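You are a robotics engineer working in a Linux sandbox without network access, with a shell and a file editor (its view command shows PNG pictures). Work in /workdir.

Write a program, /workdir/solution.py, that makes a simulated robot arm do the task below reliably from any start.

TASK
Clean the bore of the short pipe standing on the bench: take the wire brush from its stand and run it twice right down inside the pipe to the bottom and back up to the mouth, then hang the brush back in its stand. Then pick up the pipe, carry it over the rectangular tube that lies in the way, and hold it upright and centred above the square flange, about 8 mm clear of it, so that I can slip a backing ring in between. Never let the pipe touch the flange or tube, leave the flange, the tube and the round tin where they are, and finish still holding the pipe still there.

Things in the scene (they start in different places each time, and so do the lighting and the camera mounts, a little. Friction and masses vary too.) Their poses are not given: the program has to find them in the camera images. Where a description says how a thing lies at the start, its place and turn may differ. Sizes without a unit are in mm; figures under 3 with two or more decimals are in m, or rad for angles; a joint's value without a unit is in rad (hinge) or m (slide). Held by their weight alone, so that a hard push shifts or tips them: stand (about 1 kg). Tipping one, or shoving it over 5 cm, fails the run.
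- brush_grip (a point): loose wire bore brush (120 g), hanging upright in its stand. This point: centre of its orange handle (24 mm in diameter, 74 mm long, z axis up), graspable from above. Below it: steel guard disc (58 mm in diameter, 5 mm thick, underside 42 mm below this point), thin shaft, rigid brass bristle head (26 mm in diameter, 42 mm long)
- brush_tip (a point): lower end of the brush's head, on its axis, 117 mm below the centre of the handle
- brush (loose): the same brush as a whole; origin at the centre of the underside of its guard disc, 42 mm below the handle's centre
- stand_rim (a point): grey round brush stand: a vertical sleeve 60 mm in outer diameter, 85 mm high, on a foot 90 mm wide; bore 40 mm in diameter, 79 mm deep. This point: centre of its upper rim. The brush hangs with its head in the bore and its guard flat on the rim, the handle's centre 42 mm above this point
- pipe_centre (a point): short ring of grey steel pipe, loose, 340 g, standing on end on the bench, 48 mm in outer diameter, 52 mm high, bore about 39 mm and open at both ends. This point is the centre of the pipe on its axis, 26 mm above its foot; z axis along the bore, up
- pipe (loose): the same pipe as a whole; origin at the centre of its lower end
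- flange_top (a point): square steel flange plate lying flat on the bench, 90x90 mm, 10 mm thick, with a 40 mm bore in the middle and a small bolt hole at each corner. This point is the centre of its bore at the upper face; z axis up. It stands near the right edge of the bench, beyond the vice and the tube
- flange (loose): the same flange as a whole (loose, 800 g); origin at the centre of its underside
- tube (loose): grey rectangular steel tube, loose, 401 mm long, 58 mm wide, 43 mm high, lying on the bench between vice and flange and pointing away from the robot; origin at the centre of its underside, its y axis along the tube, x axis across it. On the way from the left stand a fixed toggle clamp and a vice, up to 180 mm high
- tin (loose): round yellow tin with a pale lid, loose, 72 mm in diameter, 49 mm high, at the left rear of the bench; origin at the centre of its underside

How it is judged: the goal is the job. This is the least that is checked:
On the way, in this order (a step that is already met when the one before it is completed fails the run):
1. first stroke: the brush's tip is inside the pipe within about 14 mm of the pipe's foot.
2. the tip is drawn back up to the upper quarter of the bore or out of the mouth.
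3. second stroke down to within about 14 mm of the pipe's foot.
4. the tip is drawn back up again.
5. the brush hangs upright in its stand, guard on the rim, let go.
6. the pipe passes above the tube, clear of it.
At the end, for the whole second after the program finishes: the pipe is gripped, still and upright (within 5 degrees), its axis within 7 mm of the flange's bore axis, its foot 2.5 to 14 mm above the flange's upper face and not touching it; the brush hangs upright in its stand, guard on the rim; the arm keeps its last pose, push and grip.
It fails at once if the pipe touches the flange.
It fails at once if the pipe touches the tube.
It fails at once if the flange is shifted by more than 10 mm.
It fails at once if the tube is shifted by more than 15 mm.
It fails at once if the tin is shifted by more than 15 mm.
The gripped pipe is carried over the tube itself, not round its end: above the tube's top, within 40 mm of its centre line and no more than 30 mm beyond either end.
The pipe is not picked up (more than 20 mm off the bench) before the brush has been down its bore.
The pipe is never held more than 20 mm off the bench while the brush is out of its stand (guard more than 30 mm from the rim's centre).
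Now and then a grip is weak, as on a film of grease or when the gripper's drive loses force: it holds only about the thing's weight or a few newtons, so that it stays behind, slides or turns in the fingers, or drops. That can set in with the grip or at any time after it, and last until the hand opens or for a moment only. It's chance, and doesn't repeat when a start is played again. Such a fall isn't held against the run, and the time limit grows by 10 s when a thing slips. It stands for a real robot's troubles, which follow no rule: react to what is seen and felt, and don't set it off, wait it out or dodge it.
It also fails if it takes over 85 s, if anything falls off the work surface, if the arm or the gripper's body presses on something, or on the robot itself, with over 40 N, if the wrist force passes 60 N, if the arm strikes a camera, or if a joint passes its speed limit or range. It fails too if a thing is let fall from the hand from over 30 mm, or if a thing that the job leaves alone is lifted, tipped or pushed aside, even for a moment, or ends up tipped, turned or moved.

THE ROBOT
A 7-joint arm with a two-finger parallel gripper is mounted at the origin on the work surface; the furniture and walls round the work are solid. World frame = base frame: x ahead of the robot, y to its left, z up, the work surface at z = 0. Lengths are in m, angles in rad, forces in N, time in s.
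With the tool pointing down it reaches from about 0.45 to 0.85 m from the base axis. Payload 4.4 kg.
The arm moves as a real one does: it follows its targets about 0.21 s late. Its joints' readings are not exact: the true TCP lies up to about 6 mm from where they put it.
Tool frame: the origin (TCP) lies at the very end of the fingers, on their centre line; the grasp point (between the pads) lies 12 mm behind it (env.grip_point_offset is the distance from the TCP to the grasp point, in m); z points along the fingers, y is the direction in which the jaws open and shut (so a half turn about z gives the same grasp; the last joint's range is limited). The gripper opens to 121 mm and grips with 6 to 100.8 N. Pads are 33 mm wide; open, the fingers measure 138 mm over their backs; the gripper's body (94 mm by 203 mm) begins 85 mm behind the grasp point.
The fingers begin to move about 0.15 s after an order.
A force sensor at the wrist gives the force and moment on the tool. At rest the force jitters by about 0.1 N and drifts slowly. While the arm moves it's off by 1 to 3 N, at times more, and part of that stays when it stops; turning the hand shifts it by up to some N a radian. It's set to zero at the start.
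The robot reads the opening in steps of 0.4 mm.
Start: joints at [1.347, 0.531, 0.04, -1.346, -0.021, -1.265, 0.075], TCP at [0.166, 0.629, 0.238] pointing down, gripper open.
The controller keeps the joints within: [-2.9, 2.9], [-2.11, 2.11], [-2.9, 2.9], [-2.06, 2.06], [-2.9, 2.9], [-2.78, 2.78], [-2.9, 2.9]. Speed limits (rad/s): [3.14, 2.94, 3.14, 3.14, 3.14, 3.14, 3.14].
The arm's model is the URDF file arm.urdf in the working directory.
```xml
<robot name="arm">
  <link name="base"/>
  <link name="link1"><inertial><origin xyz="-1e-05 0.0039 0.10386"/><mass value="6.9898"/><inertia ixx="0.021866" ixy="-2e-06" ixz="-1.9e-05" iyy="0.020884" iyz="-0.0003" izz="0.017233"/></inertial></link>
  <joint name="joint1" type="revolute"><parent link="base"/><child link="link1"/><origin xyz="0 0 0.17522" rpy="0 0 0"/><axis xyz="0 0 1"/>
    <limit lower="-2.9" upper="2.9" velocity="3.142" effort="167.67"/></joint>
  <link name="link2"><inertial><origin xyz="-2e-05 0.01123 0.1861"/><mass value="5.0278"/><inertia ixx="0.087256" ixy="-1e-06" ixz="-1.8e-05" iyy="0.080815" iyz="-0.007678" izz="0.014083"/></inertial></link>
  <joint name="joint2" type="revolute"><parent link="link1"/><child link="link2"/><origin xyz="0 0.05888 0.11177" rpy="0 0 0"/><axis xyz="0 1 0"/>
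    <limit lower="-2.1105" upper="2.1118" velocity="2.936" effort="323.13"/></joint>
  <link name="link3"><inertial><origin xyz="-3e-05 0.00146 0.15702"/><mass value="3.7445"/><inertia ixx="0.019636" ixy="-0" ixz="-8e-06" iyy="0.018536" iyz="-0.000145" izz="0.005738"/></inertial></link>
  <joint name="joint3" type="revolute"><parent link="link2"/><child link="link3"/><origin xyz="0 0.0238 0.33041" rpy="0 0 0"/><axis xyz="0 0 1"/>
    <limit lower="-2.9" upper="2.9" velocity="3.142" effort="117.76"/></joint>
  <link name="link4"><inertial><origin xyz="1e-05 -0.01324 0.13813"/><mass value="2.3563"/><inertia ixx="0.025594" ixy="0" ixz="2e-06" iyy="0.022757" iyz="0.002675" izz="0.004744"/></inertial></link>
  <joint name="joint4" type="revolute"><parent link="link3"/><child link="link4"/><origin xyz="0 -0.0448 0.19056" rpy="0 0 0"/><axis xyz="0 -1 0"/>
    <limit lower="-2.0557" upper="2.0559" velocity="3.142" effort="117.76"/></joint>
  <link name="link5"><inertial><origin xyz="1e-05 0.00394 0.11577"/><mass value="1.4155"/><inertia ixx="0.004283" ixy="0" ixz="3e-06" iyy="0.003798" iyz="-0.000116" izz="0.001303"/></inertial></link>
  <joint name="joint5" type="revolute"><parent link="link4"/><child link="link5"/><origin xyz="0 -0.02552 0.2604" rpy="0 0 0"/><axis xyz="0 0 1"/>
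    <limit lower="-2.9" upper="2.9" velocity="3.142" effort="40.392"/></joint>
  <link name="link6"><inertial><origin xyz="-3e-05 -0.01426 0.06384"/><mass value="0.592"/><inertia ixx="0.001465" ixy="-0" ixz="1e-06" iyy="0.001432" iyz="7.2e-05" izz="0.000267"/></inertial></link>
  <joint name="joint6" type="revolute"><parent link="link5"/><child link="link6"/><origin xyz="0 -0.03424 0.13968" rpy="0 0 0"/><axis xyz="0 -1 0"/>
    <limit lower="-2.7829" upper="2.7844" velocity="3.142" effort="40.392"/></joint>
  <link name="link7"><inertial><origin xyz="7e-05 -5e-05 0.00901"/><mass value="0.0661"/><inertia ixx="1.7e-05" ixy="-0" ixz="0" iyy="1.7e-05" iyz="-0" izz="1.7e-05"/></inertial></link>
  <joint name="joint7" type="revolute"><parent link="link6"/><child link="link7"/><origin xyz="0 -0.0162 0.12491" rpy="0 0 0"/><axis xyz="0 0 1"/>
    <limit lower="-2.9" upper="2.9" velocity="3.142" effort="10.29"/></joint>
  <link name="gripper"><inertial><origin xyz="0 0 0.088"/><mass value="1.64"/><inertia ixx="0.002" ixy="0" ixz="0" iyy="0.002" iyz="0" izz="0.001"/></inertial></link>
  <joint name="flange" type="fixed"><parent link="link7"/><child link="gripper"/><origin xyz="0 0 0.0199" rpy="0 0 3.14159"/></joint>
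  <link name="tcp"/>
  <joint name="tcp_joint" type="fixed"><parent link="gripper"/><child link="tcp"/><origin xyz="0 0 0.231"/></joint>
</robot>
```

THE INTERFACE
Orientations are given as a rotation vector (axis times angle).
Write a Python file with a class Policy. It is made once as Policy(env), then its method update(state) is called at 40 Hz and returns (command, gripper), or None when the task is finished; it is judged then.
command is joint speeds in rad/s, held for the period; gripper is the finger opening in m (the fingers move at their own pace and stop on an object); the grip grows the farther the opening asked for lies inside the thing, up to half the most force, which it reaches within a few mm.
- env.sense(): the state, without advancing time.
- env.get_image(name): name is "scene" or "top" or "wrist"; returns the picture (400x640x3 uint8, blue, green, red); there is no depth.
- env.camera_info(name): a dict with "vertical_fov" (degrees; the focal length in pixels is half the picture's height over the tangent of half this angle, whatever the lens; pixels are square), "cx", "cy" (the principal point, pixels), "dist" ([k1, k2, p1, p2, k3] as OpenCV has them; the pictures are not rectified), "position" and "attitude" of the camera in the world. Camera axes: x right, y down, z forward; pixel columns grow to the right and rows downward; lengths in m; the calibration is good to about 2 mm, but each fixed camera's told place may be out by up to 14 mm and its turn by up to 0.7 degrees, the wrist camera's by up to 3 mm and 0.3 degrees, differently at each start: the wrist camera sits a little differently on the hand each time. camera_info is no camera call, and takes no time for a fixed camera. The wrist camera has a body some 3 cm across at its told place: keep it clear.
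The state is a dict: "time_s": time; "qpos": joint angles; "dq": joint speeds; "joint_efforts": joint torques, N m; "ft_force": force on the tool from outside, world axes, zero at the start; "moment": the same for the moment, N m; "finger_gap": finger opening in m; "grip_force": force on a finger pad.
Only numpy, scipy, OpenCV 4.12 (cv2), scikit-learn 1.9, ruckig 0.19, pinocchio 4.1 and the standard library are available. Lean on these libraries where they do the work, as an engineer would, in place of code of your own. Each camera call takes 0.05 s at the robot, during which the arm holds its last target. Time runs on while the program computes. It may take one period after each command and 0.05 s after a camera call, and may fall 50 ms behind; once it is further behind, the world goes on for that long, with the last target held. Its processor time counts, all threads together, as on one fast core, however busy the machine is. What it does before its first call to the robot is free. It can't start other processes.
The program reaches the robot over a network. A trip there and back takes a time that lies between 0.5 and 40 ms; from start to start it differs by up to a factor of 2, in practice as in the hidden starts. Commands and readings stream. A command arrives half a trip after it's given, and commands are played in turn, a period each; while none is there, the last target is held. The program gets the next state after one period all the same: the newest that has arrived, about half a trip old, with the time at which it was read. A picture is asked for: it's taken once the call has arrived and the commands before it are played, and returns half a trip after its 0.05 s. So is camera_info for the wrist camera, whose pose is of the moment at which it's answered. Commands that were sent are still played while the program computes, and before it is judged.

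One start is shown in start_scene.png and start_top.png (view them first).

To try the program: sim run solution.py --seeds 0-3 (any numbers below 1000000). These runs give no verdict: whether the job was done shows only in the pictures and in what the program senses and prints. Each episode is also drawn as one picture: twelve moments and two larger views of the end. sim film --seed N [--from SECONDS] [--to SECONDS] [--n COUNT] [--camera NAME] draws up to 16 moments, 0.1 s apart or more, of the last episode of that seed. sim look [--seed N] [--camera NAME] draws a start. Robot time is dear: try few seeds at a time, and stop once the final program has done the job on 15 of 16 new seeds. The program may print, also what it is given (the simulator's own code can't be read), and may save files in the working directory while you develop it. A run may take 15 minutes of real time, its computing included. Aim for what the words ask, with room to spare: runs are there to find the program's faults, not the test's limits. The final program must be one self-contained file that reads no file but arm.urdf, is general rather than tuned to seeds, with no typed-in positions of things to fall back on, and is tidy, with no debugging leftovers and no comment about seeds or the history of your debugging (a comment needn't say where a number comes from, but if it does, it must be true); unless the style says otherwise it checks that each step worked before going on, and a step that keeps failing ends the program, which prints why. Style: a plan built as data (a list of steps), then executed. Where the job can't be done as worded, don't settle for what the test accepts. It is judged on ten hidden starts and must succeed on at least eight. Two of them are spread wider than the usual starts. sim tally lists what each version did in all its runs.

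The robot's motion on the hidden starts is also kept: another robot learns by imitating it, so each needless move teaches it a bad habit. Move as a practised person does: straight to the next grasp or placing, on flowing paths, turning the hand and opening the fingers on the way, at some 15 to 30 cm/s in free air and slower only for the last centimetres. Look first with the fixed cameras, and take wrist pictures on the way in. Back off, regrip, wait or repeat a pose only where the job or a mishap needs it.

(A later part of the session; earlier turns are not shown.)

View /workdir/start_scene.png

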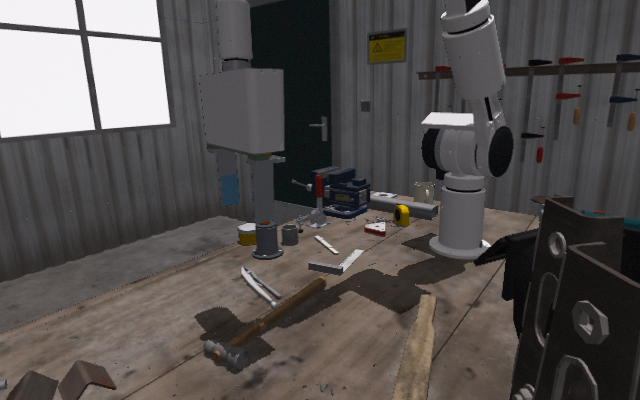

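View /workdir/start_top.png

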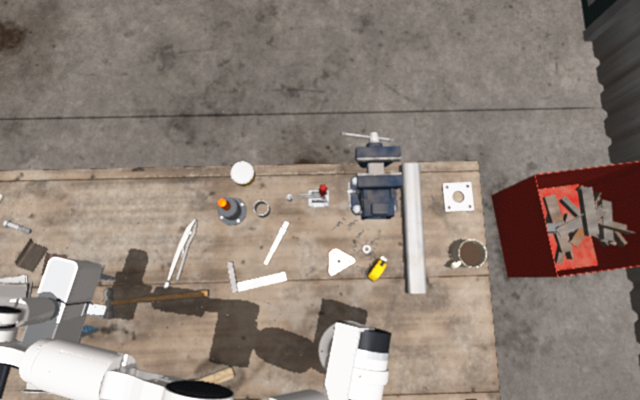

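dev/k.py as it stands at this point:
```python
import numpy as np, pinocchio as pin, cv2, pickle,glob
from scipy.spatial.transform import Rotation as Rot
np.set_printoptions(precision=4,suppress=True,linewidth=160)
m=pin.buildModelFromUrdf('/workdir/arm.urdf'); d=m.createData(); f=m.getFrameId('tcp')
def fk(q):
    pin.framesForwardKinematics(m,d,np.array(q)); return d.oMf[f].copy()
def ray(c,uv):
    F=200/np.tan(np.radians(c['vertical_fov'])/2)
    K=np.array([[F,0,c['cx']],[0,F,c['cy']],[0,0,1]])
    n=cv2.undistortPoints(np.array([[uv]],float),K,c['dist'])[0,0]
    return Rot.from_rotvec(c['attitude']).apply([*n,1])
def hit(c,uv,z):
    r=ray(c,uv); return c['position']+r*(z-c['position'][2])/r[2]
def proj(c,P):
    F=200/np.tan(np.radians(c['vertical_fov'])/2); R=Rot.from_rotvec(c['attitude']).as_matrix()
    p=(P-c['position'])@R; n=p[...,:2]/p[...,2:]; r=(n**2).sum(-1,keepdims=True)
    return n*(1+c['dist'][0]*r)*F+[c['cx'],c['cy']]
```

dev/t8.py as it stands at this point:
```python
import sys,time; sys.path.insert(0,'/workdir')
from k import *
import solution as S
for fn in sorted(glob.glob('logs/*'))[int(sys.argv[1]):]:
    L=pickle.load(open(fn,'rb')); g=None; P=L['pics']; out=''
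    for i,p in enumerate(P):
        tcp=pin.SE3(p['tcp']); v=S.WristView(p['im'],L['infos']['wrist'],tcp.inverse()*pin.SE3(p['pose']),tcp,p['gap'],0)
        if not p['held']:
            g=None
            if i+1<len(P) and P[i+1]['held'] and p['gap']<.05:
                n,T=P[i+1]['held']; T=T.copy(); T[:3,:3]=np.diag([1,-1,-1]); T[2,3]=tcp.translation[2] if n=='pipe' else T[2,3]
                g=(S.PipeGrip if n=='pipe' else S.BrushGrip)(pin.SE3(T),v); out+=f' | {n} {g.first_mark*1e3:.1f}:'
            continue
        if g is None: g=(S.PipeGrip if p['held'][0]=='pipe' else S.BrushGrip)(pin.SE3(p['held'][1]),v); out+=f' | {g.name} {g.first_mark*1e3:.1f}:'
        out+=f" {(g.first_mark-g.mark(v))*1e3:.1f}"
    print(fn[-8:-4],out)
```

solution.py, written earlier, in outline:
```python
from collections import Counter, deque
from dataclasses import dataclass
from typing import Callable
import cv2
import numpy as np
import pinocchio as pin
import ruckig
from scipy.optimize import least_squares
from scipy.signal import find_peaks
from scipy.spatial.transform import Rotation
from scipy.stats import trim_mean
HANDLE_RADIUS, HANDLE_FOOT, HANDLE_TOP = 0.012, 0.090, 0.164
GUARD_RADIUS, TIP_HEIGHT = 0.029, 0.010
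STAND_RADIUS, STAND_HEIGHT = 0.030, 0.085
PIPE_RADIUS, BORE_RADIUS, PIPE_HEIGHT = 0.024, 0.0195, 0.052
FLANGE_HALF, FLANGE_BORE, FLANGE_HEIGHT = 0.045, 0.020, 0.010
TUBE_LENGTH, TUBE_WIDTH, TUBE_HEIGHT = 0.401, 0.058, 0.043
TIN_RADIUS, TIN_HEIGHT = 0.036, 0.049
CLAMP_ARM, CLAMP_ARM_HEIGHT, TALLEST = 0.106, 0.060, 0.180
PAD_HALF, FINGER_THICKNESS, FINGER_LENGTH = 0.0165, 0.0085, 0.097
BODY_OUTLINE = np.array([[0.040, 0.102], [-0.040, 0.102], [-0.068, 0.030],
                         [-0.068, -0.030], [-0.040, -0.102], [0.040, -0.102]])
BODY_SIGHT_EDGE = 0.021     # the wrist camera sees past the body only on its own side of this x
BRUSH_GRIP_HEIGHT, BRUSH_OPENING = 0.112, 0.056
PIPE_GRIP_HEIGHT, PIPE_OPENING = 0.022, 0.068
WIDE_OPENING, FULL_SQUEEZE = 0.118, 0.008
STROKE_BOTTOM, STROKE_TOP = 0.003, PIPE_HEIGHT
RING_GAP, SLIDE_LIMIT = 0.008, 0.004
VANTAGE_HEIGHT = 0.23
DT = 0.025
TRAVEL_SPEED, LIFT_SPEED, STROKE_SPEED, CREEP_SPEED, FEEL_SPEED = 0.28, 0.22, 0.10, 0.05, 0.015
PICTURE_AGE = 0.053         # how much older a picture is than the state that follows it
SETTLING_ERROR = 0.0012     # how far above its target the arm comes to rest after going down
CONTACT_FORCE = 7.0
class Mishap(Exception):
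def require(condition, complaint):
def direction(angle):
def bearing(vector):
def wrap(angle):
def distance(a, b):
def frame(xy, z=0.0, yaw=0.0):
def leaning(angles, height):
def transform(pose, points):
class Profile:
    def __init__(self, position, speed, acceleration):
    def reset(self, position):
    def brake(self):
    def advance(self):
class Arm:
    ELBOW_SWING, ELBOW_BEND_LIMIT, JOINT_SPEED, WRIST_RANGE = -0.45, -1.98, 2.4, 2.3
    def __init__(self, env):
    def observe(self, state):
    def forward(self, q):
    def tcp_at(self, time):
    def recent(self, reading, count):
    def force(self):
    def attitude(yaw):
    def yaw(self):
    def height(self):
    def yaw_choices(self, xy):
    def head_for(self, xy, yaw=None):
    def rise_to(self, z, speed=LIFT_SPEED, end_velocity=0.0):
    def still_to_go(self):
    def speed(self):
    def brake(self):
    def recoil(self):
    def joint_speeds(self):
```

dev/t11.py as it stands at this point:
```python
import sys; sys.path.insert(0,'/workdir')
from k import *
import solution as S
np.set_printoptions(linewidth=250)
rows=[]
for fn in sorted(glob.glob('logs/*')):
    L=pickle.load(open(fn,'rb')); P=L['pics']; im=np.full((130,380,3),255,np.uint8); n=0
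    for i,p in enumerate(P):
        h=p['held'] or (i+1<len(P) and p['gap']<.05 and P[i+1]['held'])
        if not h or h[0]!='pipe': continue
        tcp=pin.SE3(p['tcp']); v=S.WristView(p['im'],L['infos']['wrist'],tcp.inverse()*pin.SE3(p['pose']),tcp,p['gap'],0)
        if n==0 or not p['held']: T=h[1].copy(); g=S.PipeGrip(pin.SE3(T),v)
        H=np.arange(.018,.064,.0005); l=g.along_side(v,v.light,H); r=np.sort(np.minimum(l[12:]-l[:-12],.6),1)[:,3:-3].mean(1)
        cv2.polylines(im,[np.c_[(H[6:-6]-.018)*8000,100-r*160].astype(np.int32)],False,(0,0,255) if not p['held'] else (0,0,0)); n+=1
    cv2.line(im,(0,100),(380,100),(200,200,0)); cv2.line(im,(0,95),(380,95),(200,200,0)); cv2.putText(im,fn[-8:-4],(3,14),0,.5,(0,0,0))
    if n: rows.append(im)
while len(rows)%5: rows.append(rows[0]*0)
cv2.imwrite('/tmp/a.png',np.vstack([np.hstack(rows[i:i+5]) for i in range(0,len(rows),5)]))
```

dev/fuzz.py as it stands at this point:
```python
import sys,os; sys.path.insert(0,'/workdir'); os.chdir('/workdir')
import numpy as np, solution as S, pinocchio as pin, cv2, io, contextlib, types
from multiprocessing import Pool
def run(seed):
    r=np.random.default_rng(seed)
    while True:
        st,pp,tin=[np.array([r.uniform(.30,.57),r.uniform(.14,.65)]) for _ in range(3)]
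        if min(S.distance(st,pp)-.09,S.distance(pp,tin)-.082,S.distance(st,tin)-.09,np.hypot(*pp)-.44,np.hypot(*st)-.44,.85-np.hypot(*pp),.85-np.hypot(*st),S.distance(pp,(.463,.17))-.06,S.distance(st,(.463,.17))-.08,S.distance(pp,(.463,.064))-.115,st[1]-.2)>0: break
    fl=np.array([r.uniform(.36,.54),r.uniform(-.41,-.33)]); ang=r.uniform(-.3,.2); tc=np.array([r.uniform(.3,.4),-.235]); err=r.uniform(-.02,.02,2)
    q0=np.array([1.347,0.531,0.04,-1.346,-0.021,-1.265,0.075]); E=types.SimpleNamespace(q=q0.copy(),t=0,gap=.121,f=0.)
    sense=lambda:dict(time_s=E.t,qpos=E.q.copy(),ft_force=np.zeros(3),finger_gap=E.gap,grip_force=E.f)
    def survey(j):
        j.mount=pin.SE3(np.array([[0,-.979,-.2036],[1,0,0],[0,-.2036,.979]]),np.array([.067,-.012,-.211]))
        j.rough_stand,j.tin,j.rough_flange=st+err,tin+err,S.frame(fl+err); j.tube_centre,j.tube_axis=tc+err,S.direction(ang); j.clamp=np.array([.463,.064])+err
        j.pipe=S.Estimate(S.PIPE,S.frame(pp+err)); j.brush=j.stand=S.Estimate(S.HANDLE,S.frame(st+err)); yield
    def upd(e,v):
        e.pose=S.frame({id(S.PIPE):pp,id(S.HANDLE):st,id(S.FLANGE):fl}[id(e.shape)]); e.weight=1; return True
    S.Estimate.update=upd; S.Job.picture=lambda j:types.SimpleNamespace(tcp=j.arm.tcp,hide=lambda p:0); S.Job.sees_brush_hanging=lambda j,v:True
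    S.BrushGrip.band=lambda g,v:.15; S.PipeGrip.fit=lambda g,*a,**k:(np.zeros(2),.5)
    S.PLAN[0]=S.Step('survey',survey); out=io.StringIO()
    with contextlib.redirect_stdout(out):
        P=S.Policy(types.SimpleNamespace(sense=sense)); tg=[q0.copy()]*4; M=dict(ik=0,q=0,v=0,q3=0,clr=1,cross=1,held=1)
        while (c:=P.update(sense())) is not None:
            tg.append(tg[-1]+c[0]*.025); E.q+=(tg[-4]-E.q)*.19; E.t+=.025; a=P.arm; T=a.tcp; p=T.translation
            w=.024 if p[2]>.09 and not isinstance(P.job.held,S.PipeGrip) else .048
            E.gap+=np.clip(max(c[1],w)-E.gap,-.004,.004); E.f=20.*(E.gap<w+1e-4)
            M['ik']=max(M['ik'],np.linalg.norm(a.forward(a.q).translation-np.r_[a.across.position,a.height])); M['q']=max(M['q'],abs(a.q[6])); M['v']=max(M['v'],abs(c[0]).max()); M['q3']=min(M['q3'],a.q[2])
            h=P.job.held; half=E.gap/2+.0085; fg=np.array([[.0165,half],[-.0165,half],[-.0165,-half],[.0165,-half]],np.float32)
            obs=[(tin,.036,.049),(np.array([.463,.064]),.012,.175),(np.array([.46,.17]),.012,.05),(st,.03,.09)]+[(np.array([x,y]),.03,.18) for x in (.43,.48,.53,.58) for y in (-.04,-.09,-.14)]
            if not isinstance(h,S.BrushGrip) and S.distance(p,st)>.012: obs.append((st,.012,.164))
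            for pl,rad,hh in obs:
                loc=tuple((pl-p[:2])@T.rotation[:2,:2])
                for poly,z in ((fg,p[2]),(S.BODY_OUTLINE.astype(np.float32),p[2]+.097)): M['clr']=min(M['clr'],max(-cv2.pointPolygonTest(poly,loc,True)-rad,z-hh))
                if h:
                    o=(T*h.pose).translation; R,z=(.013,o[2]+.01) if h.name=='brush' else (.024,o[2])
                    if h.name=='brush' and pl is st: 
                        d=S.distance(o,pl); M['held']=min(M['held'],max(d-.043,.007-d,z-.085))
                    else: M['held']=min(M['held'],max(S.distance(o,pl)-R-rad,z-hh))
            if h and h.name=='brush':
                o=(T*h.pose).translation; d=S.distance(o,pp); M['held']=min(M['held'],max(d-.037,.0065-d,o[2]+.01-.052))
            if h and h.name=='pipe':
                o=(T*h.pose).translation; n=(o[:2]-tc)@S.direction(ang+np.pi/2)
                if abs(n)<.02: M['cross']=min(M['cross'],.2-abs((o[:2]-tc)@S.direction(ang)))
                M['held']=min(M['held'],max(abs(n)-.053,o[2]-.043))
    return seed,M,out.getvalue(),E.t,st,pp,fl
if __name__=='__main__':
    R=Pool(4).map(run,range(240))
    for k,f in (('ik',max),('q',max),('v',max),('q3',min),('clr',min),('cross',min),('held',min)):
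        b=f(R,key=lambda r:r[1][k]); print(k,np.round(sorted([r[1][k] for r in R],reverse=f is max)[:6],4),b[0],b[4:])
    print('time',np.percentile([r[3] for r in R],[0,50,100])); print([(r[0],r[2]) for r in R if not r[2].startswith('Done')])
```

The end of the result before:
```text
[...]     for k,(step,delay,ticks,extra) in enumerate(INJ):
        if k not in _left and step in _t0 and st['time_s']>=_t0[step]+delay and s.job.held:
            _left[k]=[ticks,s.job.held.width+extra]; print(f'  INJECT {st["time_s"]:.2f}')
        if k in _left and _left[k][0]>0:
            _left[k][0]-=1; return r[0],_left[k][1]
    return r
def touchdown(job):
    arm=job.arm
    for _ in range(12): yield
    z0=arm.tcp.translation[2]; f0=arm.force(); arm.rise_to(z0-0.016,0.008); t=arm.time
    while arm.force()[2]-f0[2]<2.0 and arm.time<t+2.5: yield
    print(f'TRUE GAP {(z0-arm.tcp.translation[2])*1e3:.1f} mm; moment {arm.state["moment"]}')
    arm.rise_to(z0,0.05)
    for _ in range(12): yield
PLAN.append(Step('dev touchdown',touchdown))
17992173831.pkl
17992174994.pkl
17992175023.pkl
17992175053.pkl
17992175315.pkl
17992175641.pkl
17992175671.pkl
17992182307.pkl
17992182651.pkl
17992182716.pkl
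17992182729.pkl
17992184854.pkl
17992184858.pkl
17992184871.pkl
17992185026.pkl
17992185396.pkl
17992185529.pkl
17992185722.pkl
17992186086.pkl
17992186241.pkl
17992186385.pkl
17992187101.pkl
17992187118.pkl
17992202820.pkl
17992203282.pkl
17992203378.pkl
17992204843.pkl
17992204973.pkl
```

```bash
cd /workdir; sed -n 340,590p solution.py
```

```bash
cd /workdir; sed -n 590,822p solution.py
```

```text
SQUARE = SIDES + SIDES[:, ::-1] * [-1, 1] * np.tile(np.linspace(-0.9, 0.9, 12), 4)[:, None]
HANDLE = Shape(HANDLE_RADIUS * CIRCLE, CIRCLE, HANDLE_FOOT, HANDLE_TOP, ORANGE)
GUARD = Shape(GUARD_RADIUS * CIRCLE, CIRCLE, STAND_HEIGHT, HANDLE_FOOT)
PIPE = Shape(np.vstack([PIPE_RADIUS * CIRCLE, BORE_RADIUS * CIRCLE]), np.vstack([CIRCLE, -CIRCLE]),
             0.0, PIPE_HEIGHT, bore=BORE_RADIUS)
FLANGE = Shape(np.vstack([FLANGE_HALF * SQUARE, FLANGE_BORE * CIRCLE[::2]]), np.vstack([SIDES, -CIRCLE[::2]]),
               0.0, FLANGE_HEIGHT, bore=FLANGE_BORE)


def outline(view, shape, pose):
    """A shape's silhouette: points in its own frame, their pixels, and outward normals in the picture."""
    points, normals = shape.silhouette(pose.actInv(view.pose.translation))
    pixels = view.project(transform(pose, points))
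    along = view.project(transform(pose, points + 1e-3 * np.cross([0, 0, 1], normals))) - pixels
    outward = view.project(transform(pose, points + 1e-3 * normals)) - pixels
    across = along[:, ::-1] * [1, -1] / np.linalg.norm(along, axis=1, keepdims=True)
    return points, pixels, across * np.sign((across * outward).sum(1, keepdims=True))


def fit_outline(view, shape, place, grids, springs):
    """Fit a shape's silhouette to the edges in a picture.

    `place` makes a pose of a few numbers, each about 1 per mm of movement. The first two are searched over
    `grids`, then all are refined while `springs` pull them towards zero. Returns the numbers and the share of
    the silhouette that was found."""
    def pixels_at(x, points):
        return view.project(transform(place(x), points))

    x = np.zeros(len(springs))
    points, pixels, normals = outline(view, shape, place(x))
    first, second = (np.stack([pixels_at(value * unit, points) - pixels for value in grid], 1)
                     for grid, unit in zip(grids, np.eye(len(x))))
    tried = pixels[:, None, None] + first[:, :, None] + second[:, None]
    step = 1.5 * normals[:, None, None]
    score = (np.clip(view.contrast(tried - step, tried + step, shape.tint_step), -1, 1) * view.sees(tried)).sum(0)
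    score -= np.abs(springs[0] * grids[0])[:, None] + np.abs(springs[1] * grids[1])
    x[:2] = [grid[i] for grid, i in zip(grids, np.unravel_index(score.argmax(), score.shape))]
    for reach in (3.0, 2.0):
        points, pixels, normals = outline(view, shape, place(x))
        offset, contrast = view.edges(pixels, normals, reach, shape.tint_step)
        good = view.sees(pixels) & (contrast > 0.4)
        if good.sum() < 8:
            return x, 0.0
        edges = (pixels + offset[:, None] * normals)[good]

        def misfit(y):
            """The last number lets the whole silhouette swell a little, as blur makes it do."""
            off = ((pixels_at(y[:-1], points[good]) - edges) * normals[good]).sum(1)
            return np.r_[off + y[-1], springs * y[:-1], y[-1]]

        result = least_squares(misfit, np.r_[x, 0.0], loss="soft_l1", f_scale=0.4, max_nfev=6)
        x = result.x[:-1]
    return x, float((np.abs(result.fun[:good.sum()]) < 1.0).sum() / len(points))


def locate(view, shape, pose, search):
    """Find an upright thing within `search` of a pose. Returns its pose and the share of it that was seen."""
    def place(x):
        return pose * frame(x[:2] / 1000, yaw=x[2] / 50 if shape is FLANGE else 0.0)

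    grid = np.arange(-1000 * search, 1000 * search + 1, 1.5)
    x, share = fit_outline(view, shape, place, (grid, grid), np.full(3, 0.01))
    return place(x), share


def locate_leaning_brush(view, pipe_xy):
    """The pose of a brush that stands on its tip in the pipe, and the share of its handle that was seen."""
    lean = np.zeros(2)

    def place(x):
        return frame(pipe_xy, -TIP_HEIGHT) * leaning((lean + x[:2]) / 110, TIP_HEIGHT + 0.021) * frame(x[2:] / 1000)

    for search in (56, 12):
        grid = np.arange(-search, search + 1, 2.0)
        x, share = fit_outline(view, HANDLE, place, (grid, grid), np.array([0.01, 0.01, 0.2, 0.2]))
        lean += x[:2]
    return place(np.zeros(4)), share


class Overhead:
    """Rough places of things on the bench, from maps of a picture taken from above."""

    def __init__(self, view, low=(0.15, -0.70), high=(0.80, 0.80), cell=0.003):
        self.view, self.cell, self.margin = view, cell, round(0.07 / cell)
        axes = [start + cell * np.arange(-self.margin, round((end - start) / cell) + self.margin)
                for start, end in zip(low, high)]
        self.wide_grid = np.stack(np.meshgrid(*axes, indexing="ij"), -1)
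        self.x, self.y = (self.shifted(self.wide_grid[..., axis]) for axis in (0, 1))
        self.reachable = np.abs(np.hypot(self.x, self.y) - 0.63) < 0.27

    def shifted(self, wide_map, by=(0.0, 0.0)):
        i, j = np.round(np.array(by) / self.cell).astype(int) + self.margin
        rows, columns = np.array(wide_map.shape) - 2 * self.margin
        return wide_map[i:i + rows, j:j + columns]

    def wide_map(self, layer, z):
        return self.view.sample(layer, self.view.project(np.insert(self.wide_grid, 2, z, -1)))

    def map(self, layer, z):
        return self.shifted(self.wide_map(layer, z))

    def rings(self, layer, z, *radii):
        """For 16 directions in turn, the map as it is at each radius from every cell."""
        wide_map = self.wide_map(layer, z)
        return ([self.shifted(wide_map, radius * way) for radius in radii] for way in CIRCLE[::3])

    def peak(self, score, allowed=True):
        score = np.where(self.reachable & allowed, score, -np.inf)
        cell = np.unravel_index(score.argmax(), score.shape)
        return score[cell], np.array([self.x[cell], self.y[cell]])

    def best(self, score, least, name, allowed=True):
        value, place = self.peak(score, allowed)
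        require(value > least, f"the {name} is not to be seen from above")
        return place

    def near(self, xy, radius):
        return np.hypot(self.x - xy[0], self.y - xy[1]) < radius

    def colour_spot(self, greenness, z, name, allowed=True):
        """The reddest spot of a hue, which is told by where its green lies between its blue and its red."""
        blue, green, red = cv2.split(self.view.image.astype(np.float32))
        hue = (green - blue) / np.maximum(red - blue, 1)
        strength = np.maximum((red - blue) / (red + blue + 30) - 0.25, 0) * (greenness[0] < hue) * (hue < greenness[1])
        return self.best(cv2.GaussianBlur(self.map(strength, z), (0, 0), 2.5), 0.04, name, allowed)

    def brush(self):
        return self.colour_spot((0.2, 0.7), HANDLE_TOP - 0.015, "brush", self.y > 0)

    def clamp(self, allowed):
        return self.colour_spot((-0.2, 0.17), TALLEST - 0.02, "clamp", allowed)

    def pipe_likeness(self):
        """How much each cell looks like the centre of a thin, pale ring of steel."""
        rim = (PIPE_RADIUS + BORE_RADIUS) / 2
        ridge = sum(np.clip((on - np.maximum(inner, outer)) / 0.15, -1, 1) + np.clip((on - (inner + outer) / 2) / 0.2, -1, 1)
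                    for inner, on, outer in self.rings(self.view.light, PIPE_HEIGHT, rim - 0.006, rim, rim + 0.006))
        steel = sum(np.clip((on - around) / 0.04, -1, 1)
                    for on, around in self.rings(self.view.tint, PIPE_HEIGHT, rim, 0.040))
        return (ridge + steel) / 48

    def pipe(self, allowed):
        likeness, candidates = self.pipe_likeness(), []
        for _ in range(5):
            _, place = self.peak(likeness, allowed)
            allowed = allowed & ~self.near(place, 0.03)
            close_up = Overhead(self.view, place - 0.005, place + 0.005, 0.001)
            candidates.append(close_up.peak(close_up.pipe_likeness()))
        value, place = max(candidates, key=lambda candidate: candidate[0])
        require(value > 0.45, "no upright pipe is to be seen from above")
        return place

    def tin(self):
        score = sum(np.clip((np.minimum(middle, edge) - around) / 0.4, -1, 1) for middle, edge, around
                    in self.rings(self.view.light, TIN_HEIGHT, 0.010, TIN_RADIUS - 0.006, TIN_RADIUS + 0.004))
        return self.best(score / 16, 0.6, "tin")

    def flange(self):
        score = sum(np.clip((np.minimum(inner, outer) - bore) / 0.25, -1, 1) + np.clip((outer - around) / 0.25, 0, 1)
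                    for bore, inner, outer, around in self.rings(self.view.light, FLANGE_HEIGHT, 0.014, 0.026, 0.039, 0.068))
        centre = self.best(score / 32, 0.6, "flange")
        yaws = np.radians(np.arange(0, 90, 2))
        corners = centre + 0.050 * direction(yaws[:, None, None] + np.pi / 4 + np.arange(4)[:, None] * np.pi / 2
                                             + np.linspace(-0.3, 0.3, 9))
        plate = self.view.sample(self.view.light, self.view.project(np.insert(corners, 2, FLANGE_HEIGHT, -1)))
        return frame(centre, yaw=yaws[plate.mean((1, 2)).argmax()])

    def tube(self, flange):
        """The tube's centre and the direction of its length: the long steel bar left of the flange."""
        cell = 0.004
        along, across = np.meshgrid(np.arange(-0.42, 0.30, cell), np.arange(0.02, 0.28, cell), indexing="ij")
        length, half = round(TUBE_LENGTH / cell), round(TUBE_WIDTH / 2 / cell)
        layer = self.view.light + 5 * np.minimum(self.view.tint, 0)
        found = []
        for angle in np.radians(np.arange(-36, 37, 2)):
            axes = direction(np.array([angle, angle + np.pi / 2]))
            places = flange + np.stack([along, across], -1) @ axes
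            patch = self.view.sample(layer, self.view.project(np.insert(places, 2, TUBE_HEIGHT, -1)))
            middle = cv2.blur(patch, (2 * half - 3, 3))
            sides = np.maximum(np.roll(patch, half + 2, 1), np.roll(patch, -half - 2, 1))
            score = cv2.blur(np.clip(middle - sides, -0.3, 0.3), (1, length), borderType=cv2.BORDER_CONSTANT)
            best = np.unravel_index(score.argmax(), score.shape)
            found.append((score[best], places[best], axes[0]))
        score, centre, axis = max(found, key=lambda entry: entry[0])
        require(score > 0.1, "the tube is not to be seen from above")
        return centre, axis


class Estimate:
    """Where a thing stands: a rough place that gives way to a weighted mean of wrist camera sightings."""

    def __init__(self, shape, pose, sighted=False):
        self.shape, self.pose, self.weight = shape, pose, float(sighted)

    @property
    def xy(self):
        return self.pose.translation[:2]

    @property
    def sighted(self):
        return self.weight > 0

    @property
    def leans(self):
        return self.pose.rotation[2, 2] < np.cos(0.04)

    def update(self, view):
        pose, share = locate(view, self.shape, self.pose, 0.009 if self.sighted else 0.040)
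        if share < 0.4:
            return False
        sight = pose.translation - view.pose.translation
        slant = np.linalg.norm(sight[:2]) / abs(sight[2])
        turn_error = 0.005 * (abs(sight[2]) - 0.2)
        weight = share / (0.0003 ** 2 + turn_error ** 2 + (0.004 * slant) ** 2 + (0.006 * view.speed) ** 2)
        self.weight += weight
        self.pose = pin.SE3(pose.rotation, self.pose.translation
                            + weight / self.weight * (pose.translation - self.pose.translation))
        return True


# ---------------------------------------------------------------------------- job

class Grip:
    """A thing in the hand: its pose in the tool frame, and how firmly it is held.

    A mark on the thing's side that faces the wrist camera tells how far it has slid along the fingers."""

    def __init__(self, pose, view):
        self.first_pose = self.pose = pose
        self.first_mark, self.slide, self.firm_force = self.mark(view), 0.0, 0.0

    def along_side(self, view, layer, heights):
        """A layer of the picture down the thing's near side, at heights as they were when it was grasped."""
        arc = self.width / 2 * direction(np.linspace(-0.6, 0.3, 15))
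        points = np.concatenate(np.broadcast_arrays(arc[None], -heights[:, None, None]), -1)[..., :3]
        return view.sample(layer, view.project(transform(view.tcp, points + self.first_pose.translation)))

    def has_slid(self, view):
        slide = self.first_mark - self.mark(view)
        if np.isfinite(slide):
            self.slide = slide if slide > SLIDE_LIMIT else 0.0
            self.pose = frame([0, 0], self.slide) * self.first_pose
        return abs(slide) > SLIDE_LIMIT

    def offset(self, yaw):
        """From the TCP to the thing's origin."""
        return Arm.attitude(yaw) @ self.pose.translation


class BrushGrip(Grip):
    """A light grip, which gives way if the rigid brush is pushed against something."""
```

```text
    """A light grip, which gives way if the rigid brush is pushed against something."""

    name, width, cover = "brush", 2 * HANDLE_RADIUS, GUARD
    opening, squeeze, slide_doubt = BRUSH_OPENING, 0.0009, 0.012

    def mark(self, view):
        """The height of the dark band near the top of the handle."""
        heights = np.arange(HANDLE_TOP + 0.010, HANDLE_FOOT, -0.0005)
        red = self.along_side(view, view.red, heights).mean(1)
        orange = self.along_side(view, view.tint, heights).mean(1) < -0.17
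        dip = (1 - red[8:-8] / np.minimum(red[:-16], red[16:])) * (orange[:-16] & orange[16:])
        peaks, _ = find_peaks(dip, height=max(0.04, 0.4 * dip.max()))
        return heights[8 + peaks[0]] if len(peaks) else np.nan


class PipeGrip(Grip):
    name, width, cover = "pipe", 2 * PIPE_RADIUS, PIPE
    opening, squeeze, slide_doubt = PIPE_OPENING, FULL_SQUEEZE, 0.028

    def mark(self, view):
        """The height at which the dark wall meets the paler rim."""
        heights = np.arange(PIPE_HEIGHT - 0.034, PIPE_HEIGHT + 0.012, 0.0005)
        brightness = np.exp(self.along_side(view, view.light, heights))
        rise = trim_mean(brightness[10:] - brightness[:-10], 0.2, axis=1) / np.median(brightness[:10])
        peaks, _ = find_peaks(rise, height=0.035, prominence=0.006)
        return heights[5 + peaks[0]] if len(peaks) else np.nan


class Job:
    """The skills that the plan's steps use. Each is a generator that yields once a control period."""

    def __init__(self, env, arm):
        self.env, self.arm = env, arm
        self.held, self.putting_down, self.last_held_at = None, False, None
        self.brush_hangs = True

    # Sensing

    def picture(self):
        arm = self.arm
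        image = self.env.get_image("wrist")
        arm.observe(self.env.sense())
        tcp = arm.tcp_at(arm.time - PICTURE_AGE)
        return WristView(image, self.wrist_info, self.mount, tcp, arm.state["finger_gap"], arm.speed())

    def glance(self, *things):
        """Take a wrist picture to refine where things stand, and to see that a held thing has not slid."""
        view, grip = self.picture(), self.held
        if grip:
            require(not grip.has_slid(view) or self.putting_down, f"the {grip.name} has slid in the fingers")
            view.hide(transform(view.tcp * grip.pose, grip.cover.corners()))
        for thing in things:
            thing.update(view)

    def in_sight(self, thing):
        local = (self.arm.tcp * self.mount).actInv(np.r_[thing.xy, thing.shape.high])
        return abs(local[0] / local[2]) < 0.9 and -0.55 < local[1] / local[2] < 0.02

    def grip_force(self):
        return max(self.arm.recent("grip_force", 2))

    def grip_is_weak(self):
        return self.grip_force() < 0.8 * self.held.firm_force

    def watch_grip(self):
        """Feel for a thing that is gone and for a grip that fades."""
        grip = self.held
        if not grip:
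            return
        if self.arm.state["finger_gap"] < grip.width - 0.003:
            self.held = None
            raise Mishap(f"the {grip.name} has slipped out of the fingers")
        if self.grip_force() > 0.5:
            self.last_held_at = self.arm.tcp.translation[:2]
        grip.firm_force = max(grip.firm_force, min(self.arm.recent("grip_force", 3)))
        if self.grip_is_weak() and not self.putting_down:
            self.arm.opening = grip.width - FULL_SQUEEZE
            raise Mishap(f"the grip on the {grip.name} is fading")

    # Moving

    def until(self, done, limit, complaint):
        deadline = self.arm.time + limit
        while not done():
            require(self.arm.time < deadline, complaint)
            yield

    def hand_over(self, xy):
        """Where the TCP must be, at the yaw it is heading for, to have the held thing above a place."""
        return xy - self.held.offset(self.arm.turn.goal[0])[:2] if self.held else xy

    def hand_height(self, z):
        """The TCP's height that puts the held thing's origin, or else the TCP itself, at height `z`."""
        return z - self.held.offset(0.0)[2] if self.held else z

    def left_to(self, thing):
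        return distance(self.arm.tcp.translation, thing.xy)

    def swing(self, target, yaw, top, leave, gate, reach, cues=(), via=None):
        """Rise towards `top`, set off sideways at `leave`, and come down to `gate` over the last `reach`.

        Heights are of the held thing, or of the TCP. Each cue is a condition and what to do once it is met."""
        arm, cues = self.arm, list(cues)
        arm.rise_to(self.hand_height(top))
        yield from self.until(lambda: arm.height >= self.hand_height(leave) - 1e-4, 3.0, "the arm does not rise")
        while True:
            if cues and cues[0][0]():
                cues.pop(0)[1]()
            if via is not None and distance(arm.across.position, via) < 0.08:
                via = None
            arm.head_for(self.hand_over(target.xy) if via is None else via, yaw)
            left = arm.still_to_go() if via is None else np.inf
            arm.rise_to(self.hand_height(min(top, gate + (top - gate) * left / reach)))
            if left < 0.0015:
                return
            yield

    def lower(self, target, z, slow_from, speed, within, cues=()):
        """Go straight down to height `z`, at `speed` below `slow_from`. Returns False if something is in the way."""
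        arm, cues = self.arm, list(cues)
        free_force, deadline = arm.force(), arm.time + 6.0
        fast = arm.height > self.hand_height(slow_from) + 0.15 * speed
        while arm.tcp.translation[2] > self.hand_height(z) + within:
            require(arm.time < deadline, "the arm does not get down")
            if arm.force()[2] - free_force[2] > CONTACT_FORCE:
                arm.recoil()
                return False
            if cues and cues[0][0]():
                cues.pop(0)[1]()
            arm.head_for(self.hand_over(target.xy))
            fast = fast and arm.height > self.hand_height(slow_from) + 1.5 * DT * speed
            if fast:
                arm.rise_to(self.hand_height(slow_from), LIFT_SPEED, -speed)
            else:
                arm.rise_to(self.hand_height(z) - SETTLING_ERROR, speed)
            yield
        return True

    def make_sure_of(self, target, name, z):
        """If no picture on the way has shown the target, look now and line up with it at height `z`."""
        if not target.sighted:
            yield from self.until(lambda: self.left_to(target) < 0.02, 2.0, f"the arm does not get above the {name}")
            self.glance(target)
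            require(target.sighted, f"the wrist camera does not show the {name}")
            yield from self.swing(target, None, z, -np.inf, z, 1.0)

    def open_fingers(self, opening):
        self.arm.opening = opening
        yield from self.until(lambda: self.arm.state["finger_gap"] > opening - 0.004, 1.5, "the fingers do not open")

    def below(self, z):
        return lambda: self.arm.tcp.translation[2] < self.hand_height(z)

    def close_on(self, kind, thing):
        arm = self.arm
        arm.opening = kind.width - kind.squeeze
        yield from self.until(lambda: abs(arm.state["finger_gap"] - kind.width) < 0.003 and arm.state["grip_force"] > 5.0,
                              1.5, f"the fingers do not get hold of the {kind.name}")
        view = self.picture()
        if kind is PipeGrip:
            thing.weight = 1e-9
            thing.update(view)
        pose = arm.tcp.actInv(thing.pose)
        pose.translation = pose.translation * [1, 0, 1]
        self.held, self.putting_down = kind(pose, view), False

    def let_go(self, opening):
        width, self.held = self.held.width, None
        self.arm.opening = opening
        yield from self.until(lambda: self.arm.state["finger_gap"] > width + 0.002, 1.5, "the fingers do not open")

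    def come_up(self, z):
        self.arm.rise_to(z)
        yield from self.until(lambda: self.arm.tcp.translation[2] > z - 0.003 and self.arm.speed() < 0.03,
                              4.0, "the arm does not rise")

    # Choosing how to turn the hand

    def top_camera_error(self):
        return self.stand.xy - self.rough_stand

    def obstacles(self):
        """Upright cylinders (place, radius, height) round the pipe."""
        tin, clamp = self.tin + self.top_camera_error(), self.clamp + self.top_camera_error()
        clamp_arm = [(clamp + [0, y], 0.015, CLAMP_ARM_HEIGHT) for y in np.linspace(0.03, CLAMP_ARM, 4)]
        return [(self.stand.xy, STAND_RADIUS, HANDLE_FOOT), (self.stand.xy, HANDLE_RADIUS, HANDLE_TOP),
                (tin, TIN_RADIUS, TIN_HEIGHT), (clamp, 0.020, TALLEST), *clamp_arm]

    def pipe_yaw(self):
        """The yaw that keeps the open hand round the pipe well clear of its neighbours with the least turning."""
        half = PIPE_OPENING / 2 + FINGER_THICKNESS
        fingers = np.array([[PAD_HALF, half], [-PAD_HALF, half], [-PAD_HALF, -half], [PAD_HALF, -half]])
        obstacles = [(place - self.pipe.xy, radius, BODY_OUTLINE if height > PIPE_GRIP_HEIGHT + FINGER_LENGTH else fingers)
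                     for place, radius, height in self.obstacles()]

        def merit(yaw):
            axes = self.arm.attitude(yaw)[:2, :2]
            clearance = min(-cv2.pointPolygonTest(plan.astype(np.float32), tuple(place @ axes), True) - radius
                            for place, radius, plan in obstacles)
            return min(clearance, 0.022) - 0.003 * abs(yaw - self.arm.yaw)

        return max(self.arm.yaw_choices(self.pipe.xy), key=merit)

    def brush_yaw(self):
        """The yaw with the least turning that suits both stand and pipe and keeps the pipe in the camera's sight."""
        yaws = self.arm.yaw_choices((self.stand.xy + self.pipe.xy) / 2)
        if self.brush.leans:
            # Jaws that close along the lean stand the brush up again.
            square = bearing(self.brush.pose.rotation[:, 2]) + np.pi / 2 + np.pi * np.arange(-2, 3)
            return min(square[(square >= yaws[0]) & (square <= yaws[-1])], key=lambda yaw: abs(yaw - self.arm.yaw))
        if not self.brush_hangs:
            return self.arm.yaw
        pipe_hidden = np.maximum(np.abs(wrap(yaws - bearing(self.pipe.xy - self.stand.xy))) - 1.3, 0)
        brush_hidden = np.abs(wrap(yaws - bearing(self.stand.xy - self.arm.across.position))) > 1.4
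        turning = np.abs(yaws - self.arm.yaw) + 1.1 * np.abs(yaws - self.pipe_yaw())
        return yaws[np.argmin(turning + 10 * pipe_hidden + 1.5 * brush_hidden * (not self.brush.sighted))]

    # The job's steps

    def survey(self):
        self.wrist_info = self.env.camera_info("wrist")
        self.mount = self.arm.tcp.actInv(View.told_pose(self.wrist_info))
        self.mount.translation = self.mount.translation - [0, self.picture().jaw_offset(), 0]
        top = Overhead(View(self.env.get_image("top"), self.env.camera_info("top")))
        self.rough_stand, self.tin, self.rough_flange = top.brush(), top.tin(), top.flange()
        self.tube_centre, self.tube_axis = top.tube(self.rough_flange.translation[:2])
        self.clamp = top.clamp((top.y > self.tube_centre[1] + 0.1) & (top.y < self.rough_stand[1] - 0.05) & (top.x > 0.35))
        self.pipe = Estimate(PIPE, frame(top.pipe((top.y > self.clamp[1]) & ~top.near(self.rough_stand, 0.05))))
        self.brush = self.stand = Estimate(HANDLE, frame(self.rough_stand))
        yield

    def grasp_brush(self):
        arm, brush = self.arm, self.brush
```

```bash
cd /workdir/dev; cat > t11.py <<'E'
import sys; sys.path.insert(0,'/workdir')
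from k import *
import solution as S
from scipy.stats import trim_mean
rows=[]
for fn in sorted(glob.glob('logs/*')):
    L=pickle.load(open(fn,'rb')); P=L['pics']; im=np.full((150,380,3),255,np.uint8); n=0
    for i,p in enumerate(P):
        h=p['held'] or (i+1<len(P) and p['gap']<.05 and P[i+1]['held'])
        if not h or h[0]!='pipe': continue
        tcp=pin.SE3(p['tcp']); v=S.WristView(p['im'],L['infos']['wrist'],tcp.inverse()*pin.SE3(p['pose']),tcp,p['gap'],0)
        if n==0 or not p['held']: T=h[1].copy(); g=S.PipeGrip(pin.SE3(T),v)
        H=np.arange(.018,.064,.0005); b=np.exp(g.along_side(v,v.light,H)); r=trim_mean(b[10:]-b[:-10],.2,axis=1)/np.median(b[:10])
        cv2.polylines(im,[np.c_[(H[5:-5]-.018)*8000,120-r*250].astype(np.int32)],False,(0,0,255) if not p['held'] else (0,0,0)); n+=1
    cv2.line(im,(0,120),(380,120),(200,200,0)); cv2.line(im,(0,111),(380,111),(200,200,0)); cv2.putText(im,fn[-8:-4],(3,14),0,.5,(0,0,0))
    if n: rows.append(im)
while len(rows)%5: rows.append(rows[0]*0)
cv2.imwrite('/tmp/a.png',np.vstack([np.hstack(rows[i:i+5]) for i in range(0,len(rows),5)]))
E
python3 t11.py; python3 t8.py 0
```

View /tmp/a.png

```text
3831  | brush 150.5: 0.0 | pipe 45.0: 0.0 1.0 -1.0 0.0 0.5 -0.5
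4994  | brush 151.5: 0.0 | pipe 48.5: 0.0 1.5 1.0 0.0 0.0 0.0
5023  | brush 153.5: 0.0 | pipe 48.0: 0.0 1.5 0.5 0.0 0.0 0.0
5053  | brush 157.0: 0.0 | pipe 46.0: 0.0 2.5 0.0 2.0 2.0 1.5
5315  | brush 150.5: 0.0 | pipe 44.5: 0.0
5641  | brush 154.0: 0.0 | pipe 44.0: 0.0 0.0 0.0 2.0 1.0 0.5
5671  | brush 159.5: 0.0 | pipe 52.0: 0.0 -0.5 0.0 0.0 0.0 -1.0
2307  | brush 153.5: 0.0 0.0 0.0 0.0
2651  | brush 152.0: 0.0 0.0 0.0 0.0 | pipe 50.5: 2.5 2.5 2.5
2716  | brush 155.5: 0.0 0.0 47.0 | brush 155.5: 0.0 0.0 | pipe 50.0: 1.0 | pipe 50.5: 0.5 0.0 0.0
2729  | brush 156.0: 0.0
4854  | brush 148.5: 0.5 0.0 0.5 0.5 | pipe 50.0: 0.0 -1.0 0.0 2.0 1.5
4858  | brush 152.5: 0.0 0.0 0.0 0.0 | pipe 50.5: 0.0 -0.5 0.0
4871  | brush 154.5: 0.0 0.0 0.0 0.0 | pipe 50.5: 0.5 0.5 0.5
5026  | brush 151.0: 0.0 0.0 0.0 0.0 | pipe 50.0: -0.5 0.0 0.0
5396 
5529  | brush 152.0: 0.0 0.0 0.0 0.0 | pipe 52.0: 0.5 0.5 0.0
5722  | brush 149.0: -0.5 -0.5 0.0 -0.5 | pipe 48.5: 0.0 0.0 0.5
6086  | brush 159.5: 0.0 0.0 0.0 0.0 | pipe 52.0: 0.0 -1.0 -0.5
6241  | brush 156.5: 0.0 0.0 0.0 0.0 | pipe 52.5: 0.5 0.5 0.5 0.5
6385  | brush 155.0: 0.5 0.5 0.0 0.0 | pipe 50.0: -1.0 -1.0 -1.0
7101  | brush 152.0: 0.0 -0.5 -0.5 -0.5 | pipe 52.5: 1.0 0.0 0.0 0.5 0.5 0.0 0.0 | pipe 52.0: 2.0 2.0 1.5
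7118  | brush 152.5: 0.0 -0.5 -0.5 0.0 | pipe 27.0: -23.5 -23.5 -23.5 -23.5 -23.5 2.5 3.5 | pipe 53.5: 29.5 1.5 | pipe 53.5: 0.5 1.0 0.5 0.5 0.5 1.0 26.5 | pipe 52.5: 1.0 29.5 21.0
2820  | brush 157.0: 0.0 0.0 0.0
3282  | brush 152.5: 25.5 25.0 | brush 156.0: 0.5 0.0 0.0 0.0
3378  | brush 153.0: 0.5 | brush 169.5: 0.0 0.0 0.0 | pipe 52.0: -1.0 -1.0 -1.0
4843  | brush 157.0: 0.0 0.0 0.0 | brush 159.5: 0.0 | pipe 52.5: 14.0 14.0 11.5
4973  | brush 155.5: 0.5 0.0 0.0 0.0 | pipe 43.5: 5.5 5.0 6.5 7.0 | pipe 49.5: -1.0 -1.0 0.0
```

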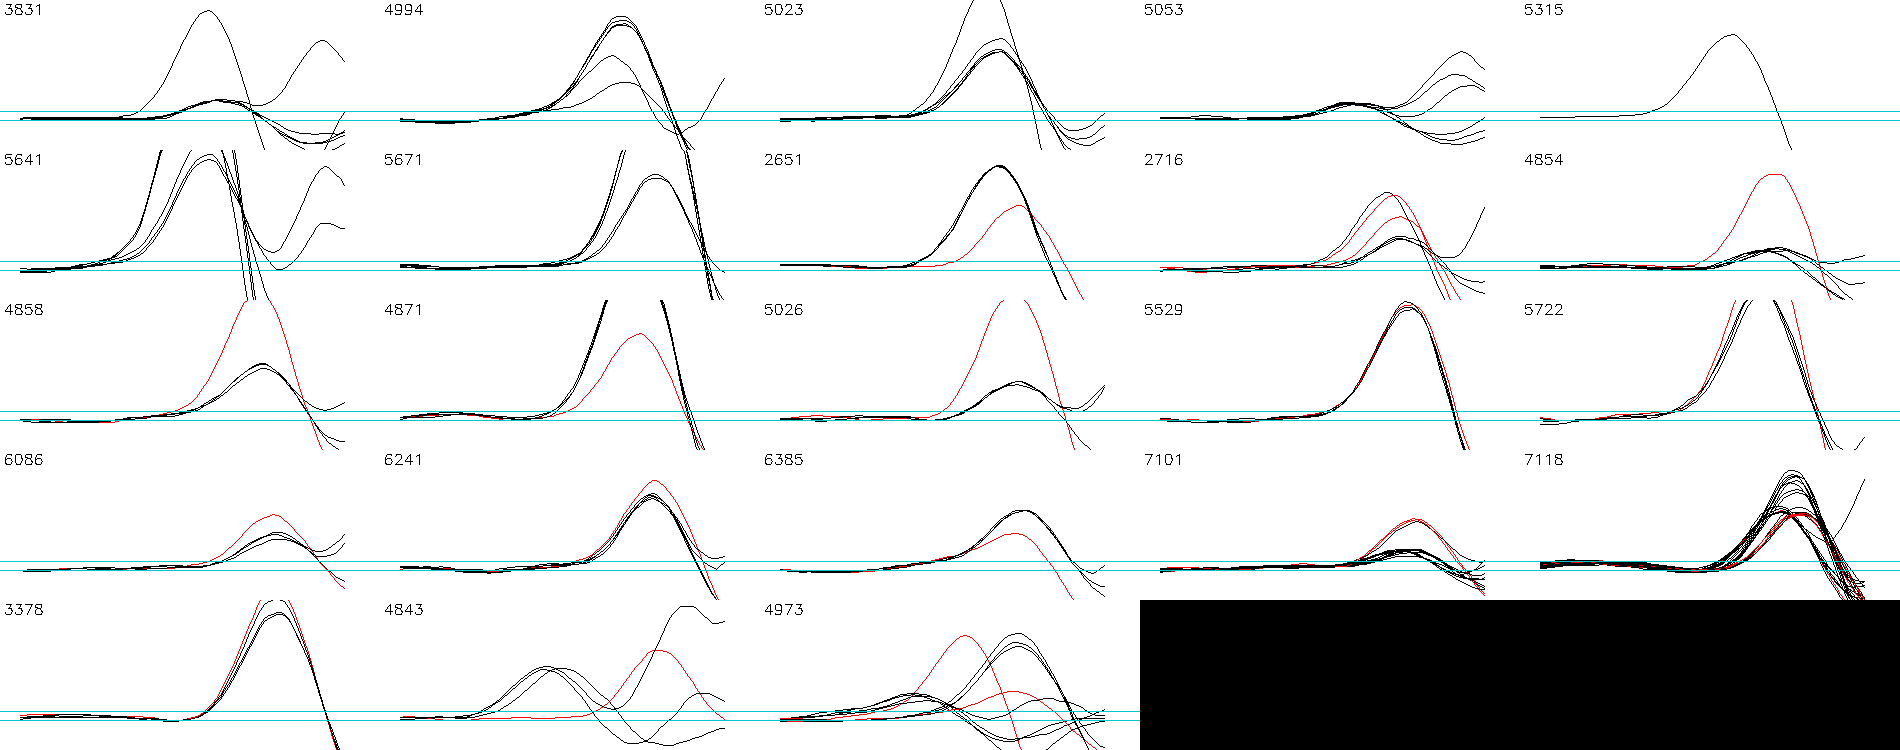

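```bash
cd /workdir; python3 - <<'E'
s=open('solution.py').read()
s=s.replace("""        peaks, _ = find_peaks(rise, height=0.035, prominence=0.006)
""","""        shading = np.maximum(np.minimum.accumulate(rise), 0)
        peaks, _ = find_peaks(rise - shading, height=np.clip(0.2 * rise.max(), 0.03, 0.042), prominence=0.006)
""")
open('solution.py','w').write(s)
s=open('dev/fuzz.py').read()
s=s.replace("S.BrushGrip.band=lambda g,v:.15; S.PipeGrip.fit=lambda g,*a,**k:(np.zeros(2),.5)","S.BrushGrip.mark=lambda g,v:.15; S.PipeGrip.mark=lambda g,v:.05")
open('dev/fuzz.py','w').write(s)
E
cd dev; python3 t8.py 0 | grep pipe; python3 fuzz.py; python3 -m pyflakes ../solution.py; grep -n "last_held_at\|wrap(\|\.low\|CLAMP_ARM\|STROKE_TOP" ../solution.py
```

```text
3831  | brush 150.5: 0.0 | pipe 45.0: 0.0 1.0 -1.0 0.0 0.5 -0.5
4994  | brush 151.5: 0.0 | pipe 48.5: 0.0 1.5 1.0 0.0 0.0 0.0
5023  | brush 153.5: 0.0 | pipe 48.0: 0.0 1.5 0.5 0.0 0.0 0.0
5053  | brush 157.0: 0.0 | pipe 46.0: 0.0 2.5 0.0 2.0 2.0 1.5
5315  | brush 150.5: 0.0 | pipe 44.5: 0.0
5641  | brush 154.0: 0.0 | pipe 44.0: 0.0 0.0 0.0 2.0 1.0 0.5
5671  | brush 159.5: 0.0 | pipe 52.0: 0.0 -0.5 0.0 0.0 0.0 -1.0
2651  | brush 152.0: 0.0 0.0 0.0 0.0 | pipe 50.5: 2.5 2.5 2.5
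2716  | brush 155.5: 0.0 0.0 47.0 | brush 155.5: 0.0 0.0 | pipe 50.0: 1.0 | pipe 50.5: 0.5 0.0 0.0
4854  | brush 148.5: 0.5 0.0 0.5 0.5 | pipe 50.0: 0.0 -1.0 0.0 2.0 1.5
4858  | brush 152.5: 0.0 0.0 0.0 0.0 | pipe 50.5: 0.0 -0.5 0.0
4871  | brush 154.5: 0.0 0.0 0.0 0.0 | pipe 50.5: 0.5 0.5 0.5
5026  | brush 151.0: 0.0 0.0 0.0 0.0 | pipe 50.0: -0.5 0.0 0.0
5529  | brush 152.0: 0.0 0.0 0.0 0.0 | pipe 52.0: 0.5 0.5 0.0
5722  | brush 149.0: -0.5 -0.5 0.0 -0.5 | pipe 48.5: 0.0 0.0 0.5
6086  | brush 159.5: 0.0 0.0 0.0 0.0 | pipe 52.0: 0.0 -1.0 -0.5
6241  | brush 156.5: 0.0 0.0 0.0 0.0 | pipe 52.5: 0.5 0.5 0.5 0.5
6385  | brush 155.0: 0.5 0.5 0.0 0.0 | pipe 50.0: -1.0 -1.0 -1.0
7101  | brush 152.0: 0.0 -0.5 -0.5 -0.5 | pipe 52.5: 1.0 0.0 0.0 0.5 0.5 0.0 0.0 | pipe 52.0: 2.0 2.0 1.5
7118  | brush 152.5: 0.0 -0.5 -0.5 0.0 | pipe 50.5: 0.0 0.0 0.0 0.0 0.0 0.0 -0.5 | pipe 53.5: 0.5 1.5 | pipe 53.5: 0.5 1.0 0.5 0.5 0.5 1.0 0.0 | pipe 52.5: 1.0 0.0 0.5
3378  | brush 153.0: 0.5 | brush 169.5: 0.0 0.0 0.0 | pipe 52.0: -1.0 -1.0 -1.0
4843  | brush 157.0: 0.0 0.0 0.0 | brush 159.5: 0.0 | pipe 52.5: 14.0 14.0 11.5
4973  | brush 155.5: 0.5 0.0 0.0 0.0 | pipe 43.5: 5.5 5.0 6.5 7.0 | pipe 49.5: -1.0 -1.0 0.0
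ik [0. 0. 0. 0. 0. 0.] 230 (array([0.30223019, 0.40318236]), array([0.54675646, 0.64644905]), array([ 0.53792297, -0.33793094]))
q [2.4467 2.4447 2.4404 2.4083 2.3533 2.3167] 159 (array([0.51868409, 0.43396512]), array([0.39745977, 0.28776528]), array([ 0.53996967, -0.3372587 ]))
v [2.1356 2.1151 2.1102 2.1017 2.0956 2.0895] 145 (array([0.37656043, 0.4661829 ]), array([0.30008892, 0.40142201]), array([ 0.48110802, -0.39821729]))
q3 [-0.9487 -0.7632 -0.7578 -0.7499 -0.7212 -0.681 ] 9 (array([0.53230629, 0.60830119]), array([0.30717869, 0.36299648]), array([ 0.36101269, -0.34355029]))
clr [0.0127 0.0128 0.0128 0.0129 0.013  0.013 ] 96 (array([0.33691088, 0.37584426]), array([0.55334519, 0.4465495 ]), array([ 0.46045762, -0.35707859]))
cross [0.0039 0.0045 0.0105 0.0128 0.013  0.0161] 197 (array([0.55233286, 0.54056808]), array([0.51588211, 0.43133135]), array([ 0.53690684, -0.40823433]))
held [-0.0061  0.0018  0.0046  0.0047  0.0047  0.0047] 28 (array([0.32310759, 0.5147603 ]), array([0.42920107, 0.2898408 ]), array([ 0.52207037, -0.33313512]))
time [15.55 17.35 20.65]
[]
29:CLAMP_ARM, CLAMP_ARM_HEIGHT, TALLEST = 0.106, 0.060, 0.180
41:STROKE_BOTTOM, STROKE_TOP = 0.003, PIPE_HEIGHT
70:def wrap(angle):
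227:            q = np.clip(q, self.model.lowerPositionLimit + 0.02, self.model.upperPositionLimit - 0.02)
325:        return np.vstack([np.c_[self.xy, np.full(len(self.xy), z)] for z in (self.low, self.high)])
330:        points = np.c_[self.xy, np.where(facing, self.low, self.high)]
331:        other_end = np.where(facing, self.high, self.low)
624:        self.held, self.putting_down, self.last_held_at = None, False, None
664:            self.last_held_at = self.arm.tcp.translation[:2]
775:        clamp_arm = [(clamp + [0, y], 0.015, CLAMP_ARM_HEIGHT) for y in np.linspace(0.03, CLAMP_ARM, 4)]
803:        pipe_hidden = np.maximum(np.abs(wrap(yaws - bearing(self.pipe.xy - self.stand.xy))) - 1.3, 0)
804:        brush_hidden = np.abs(wrap(yaws - bearing(self.stand.xy - self.arm.across.position))) > 1.4
832:        arrived = yield from self.lower(brush, z, z + 0.025, 0.12, 0.012, [(self.below(gate - 0.003), look)])
853:            yield from self.stroke_up(STROKE_TOP)
859:        arrived = yield from self.lower(self.pipe, STROKE_BOTTOM - TIP_HEIGHT, STAND_HEIGHT, STROKE_SPEED, 0.003)
871:        arrived = yield from self.lower(stand, 0.0, 0.008, CREEP_SPEED, 0.002)
884:        arm.opening, self.last_held_at = PIPE_OPENING, pipe.xy
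892:        arrived = yield from self.lower(pipe, PIPE_GRIP_HEIGHT, PIPE_GRIP_HEIGHT + 0.02, 0.10, 0.010,
918:        arrived = yield from self.lower(flange, z, z + 0.012, CREEP_SPEED, 0.002,
950:        if (yield from self.lower(target, near, near + 0.015, CREEP_SPEED, 0.004)):
952:            yield from self.lower(target, rest - grip.slide, np.inf, FEEL_SPEED, 0.001)
1004:            view = yield from self.look_from_above(self.last_held_at)
1052:    Step("first stroke up", Job.stroke_up, "brush back to pipe", (STROKE_TOP,)),
```

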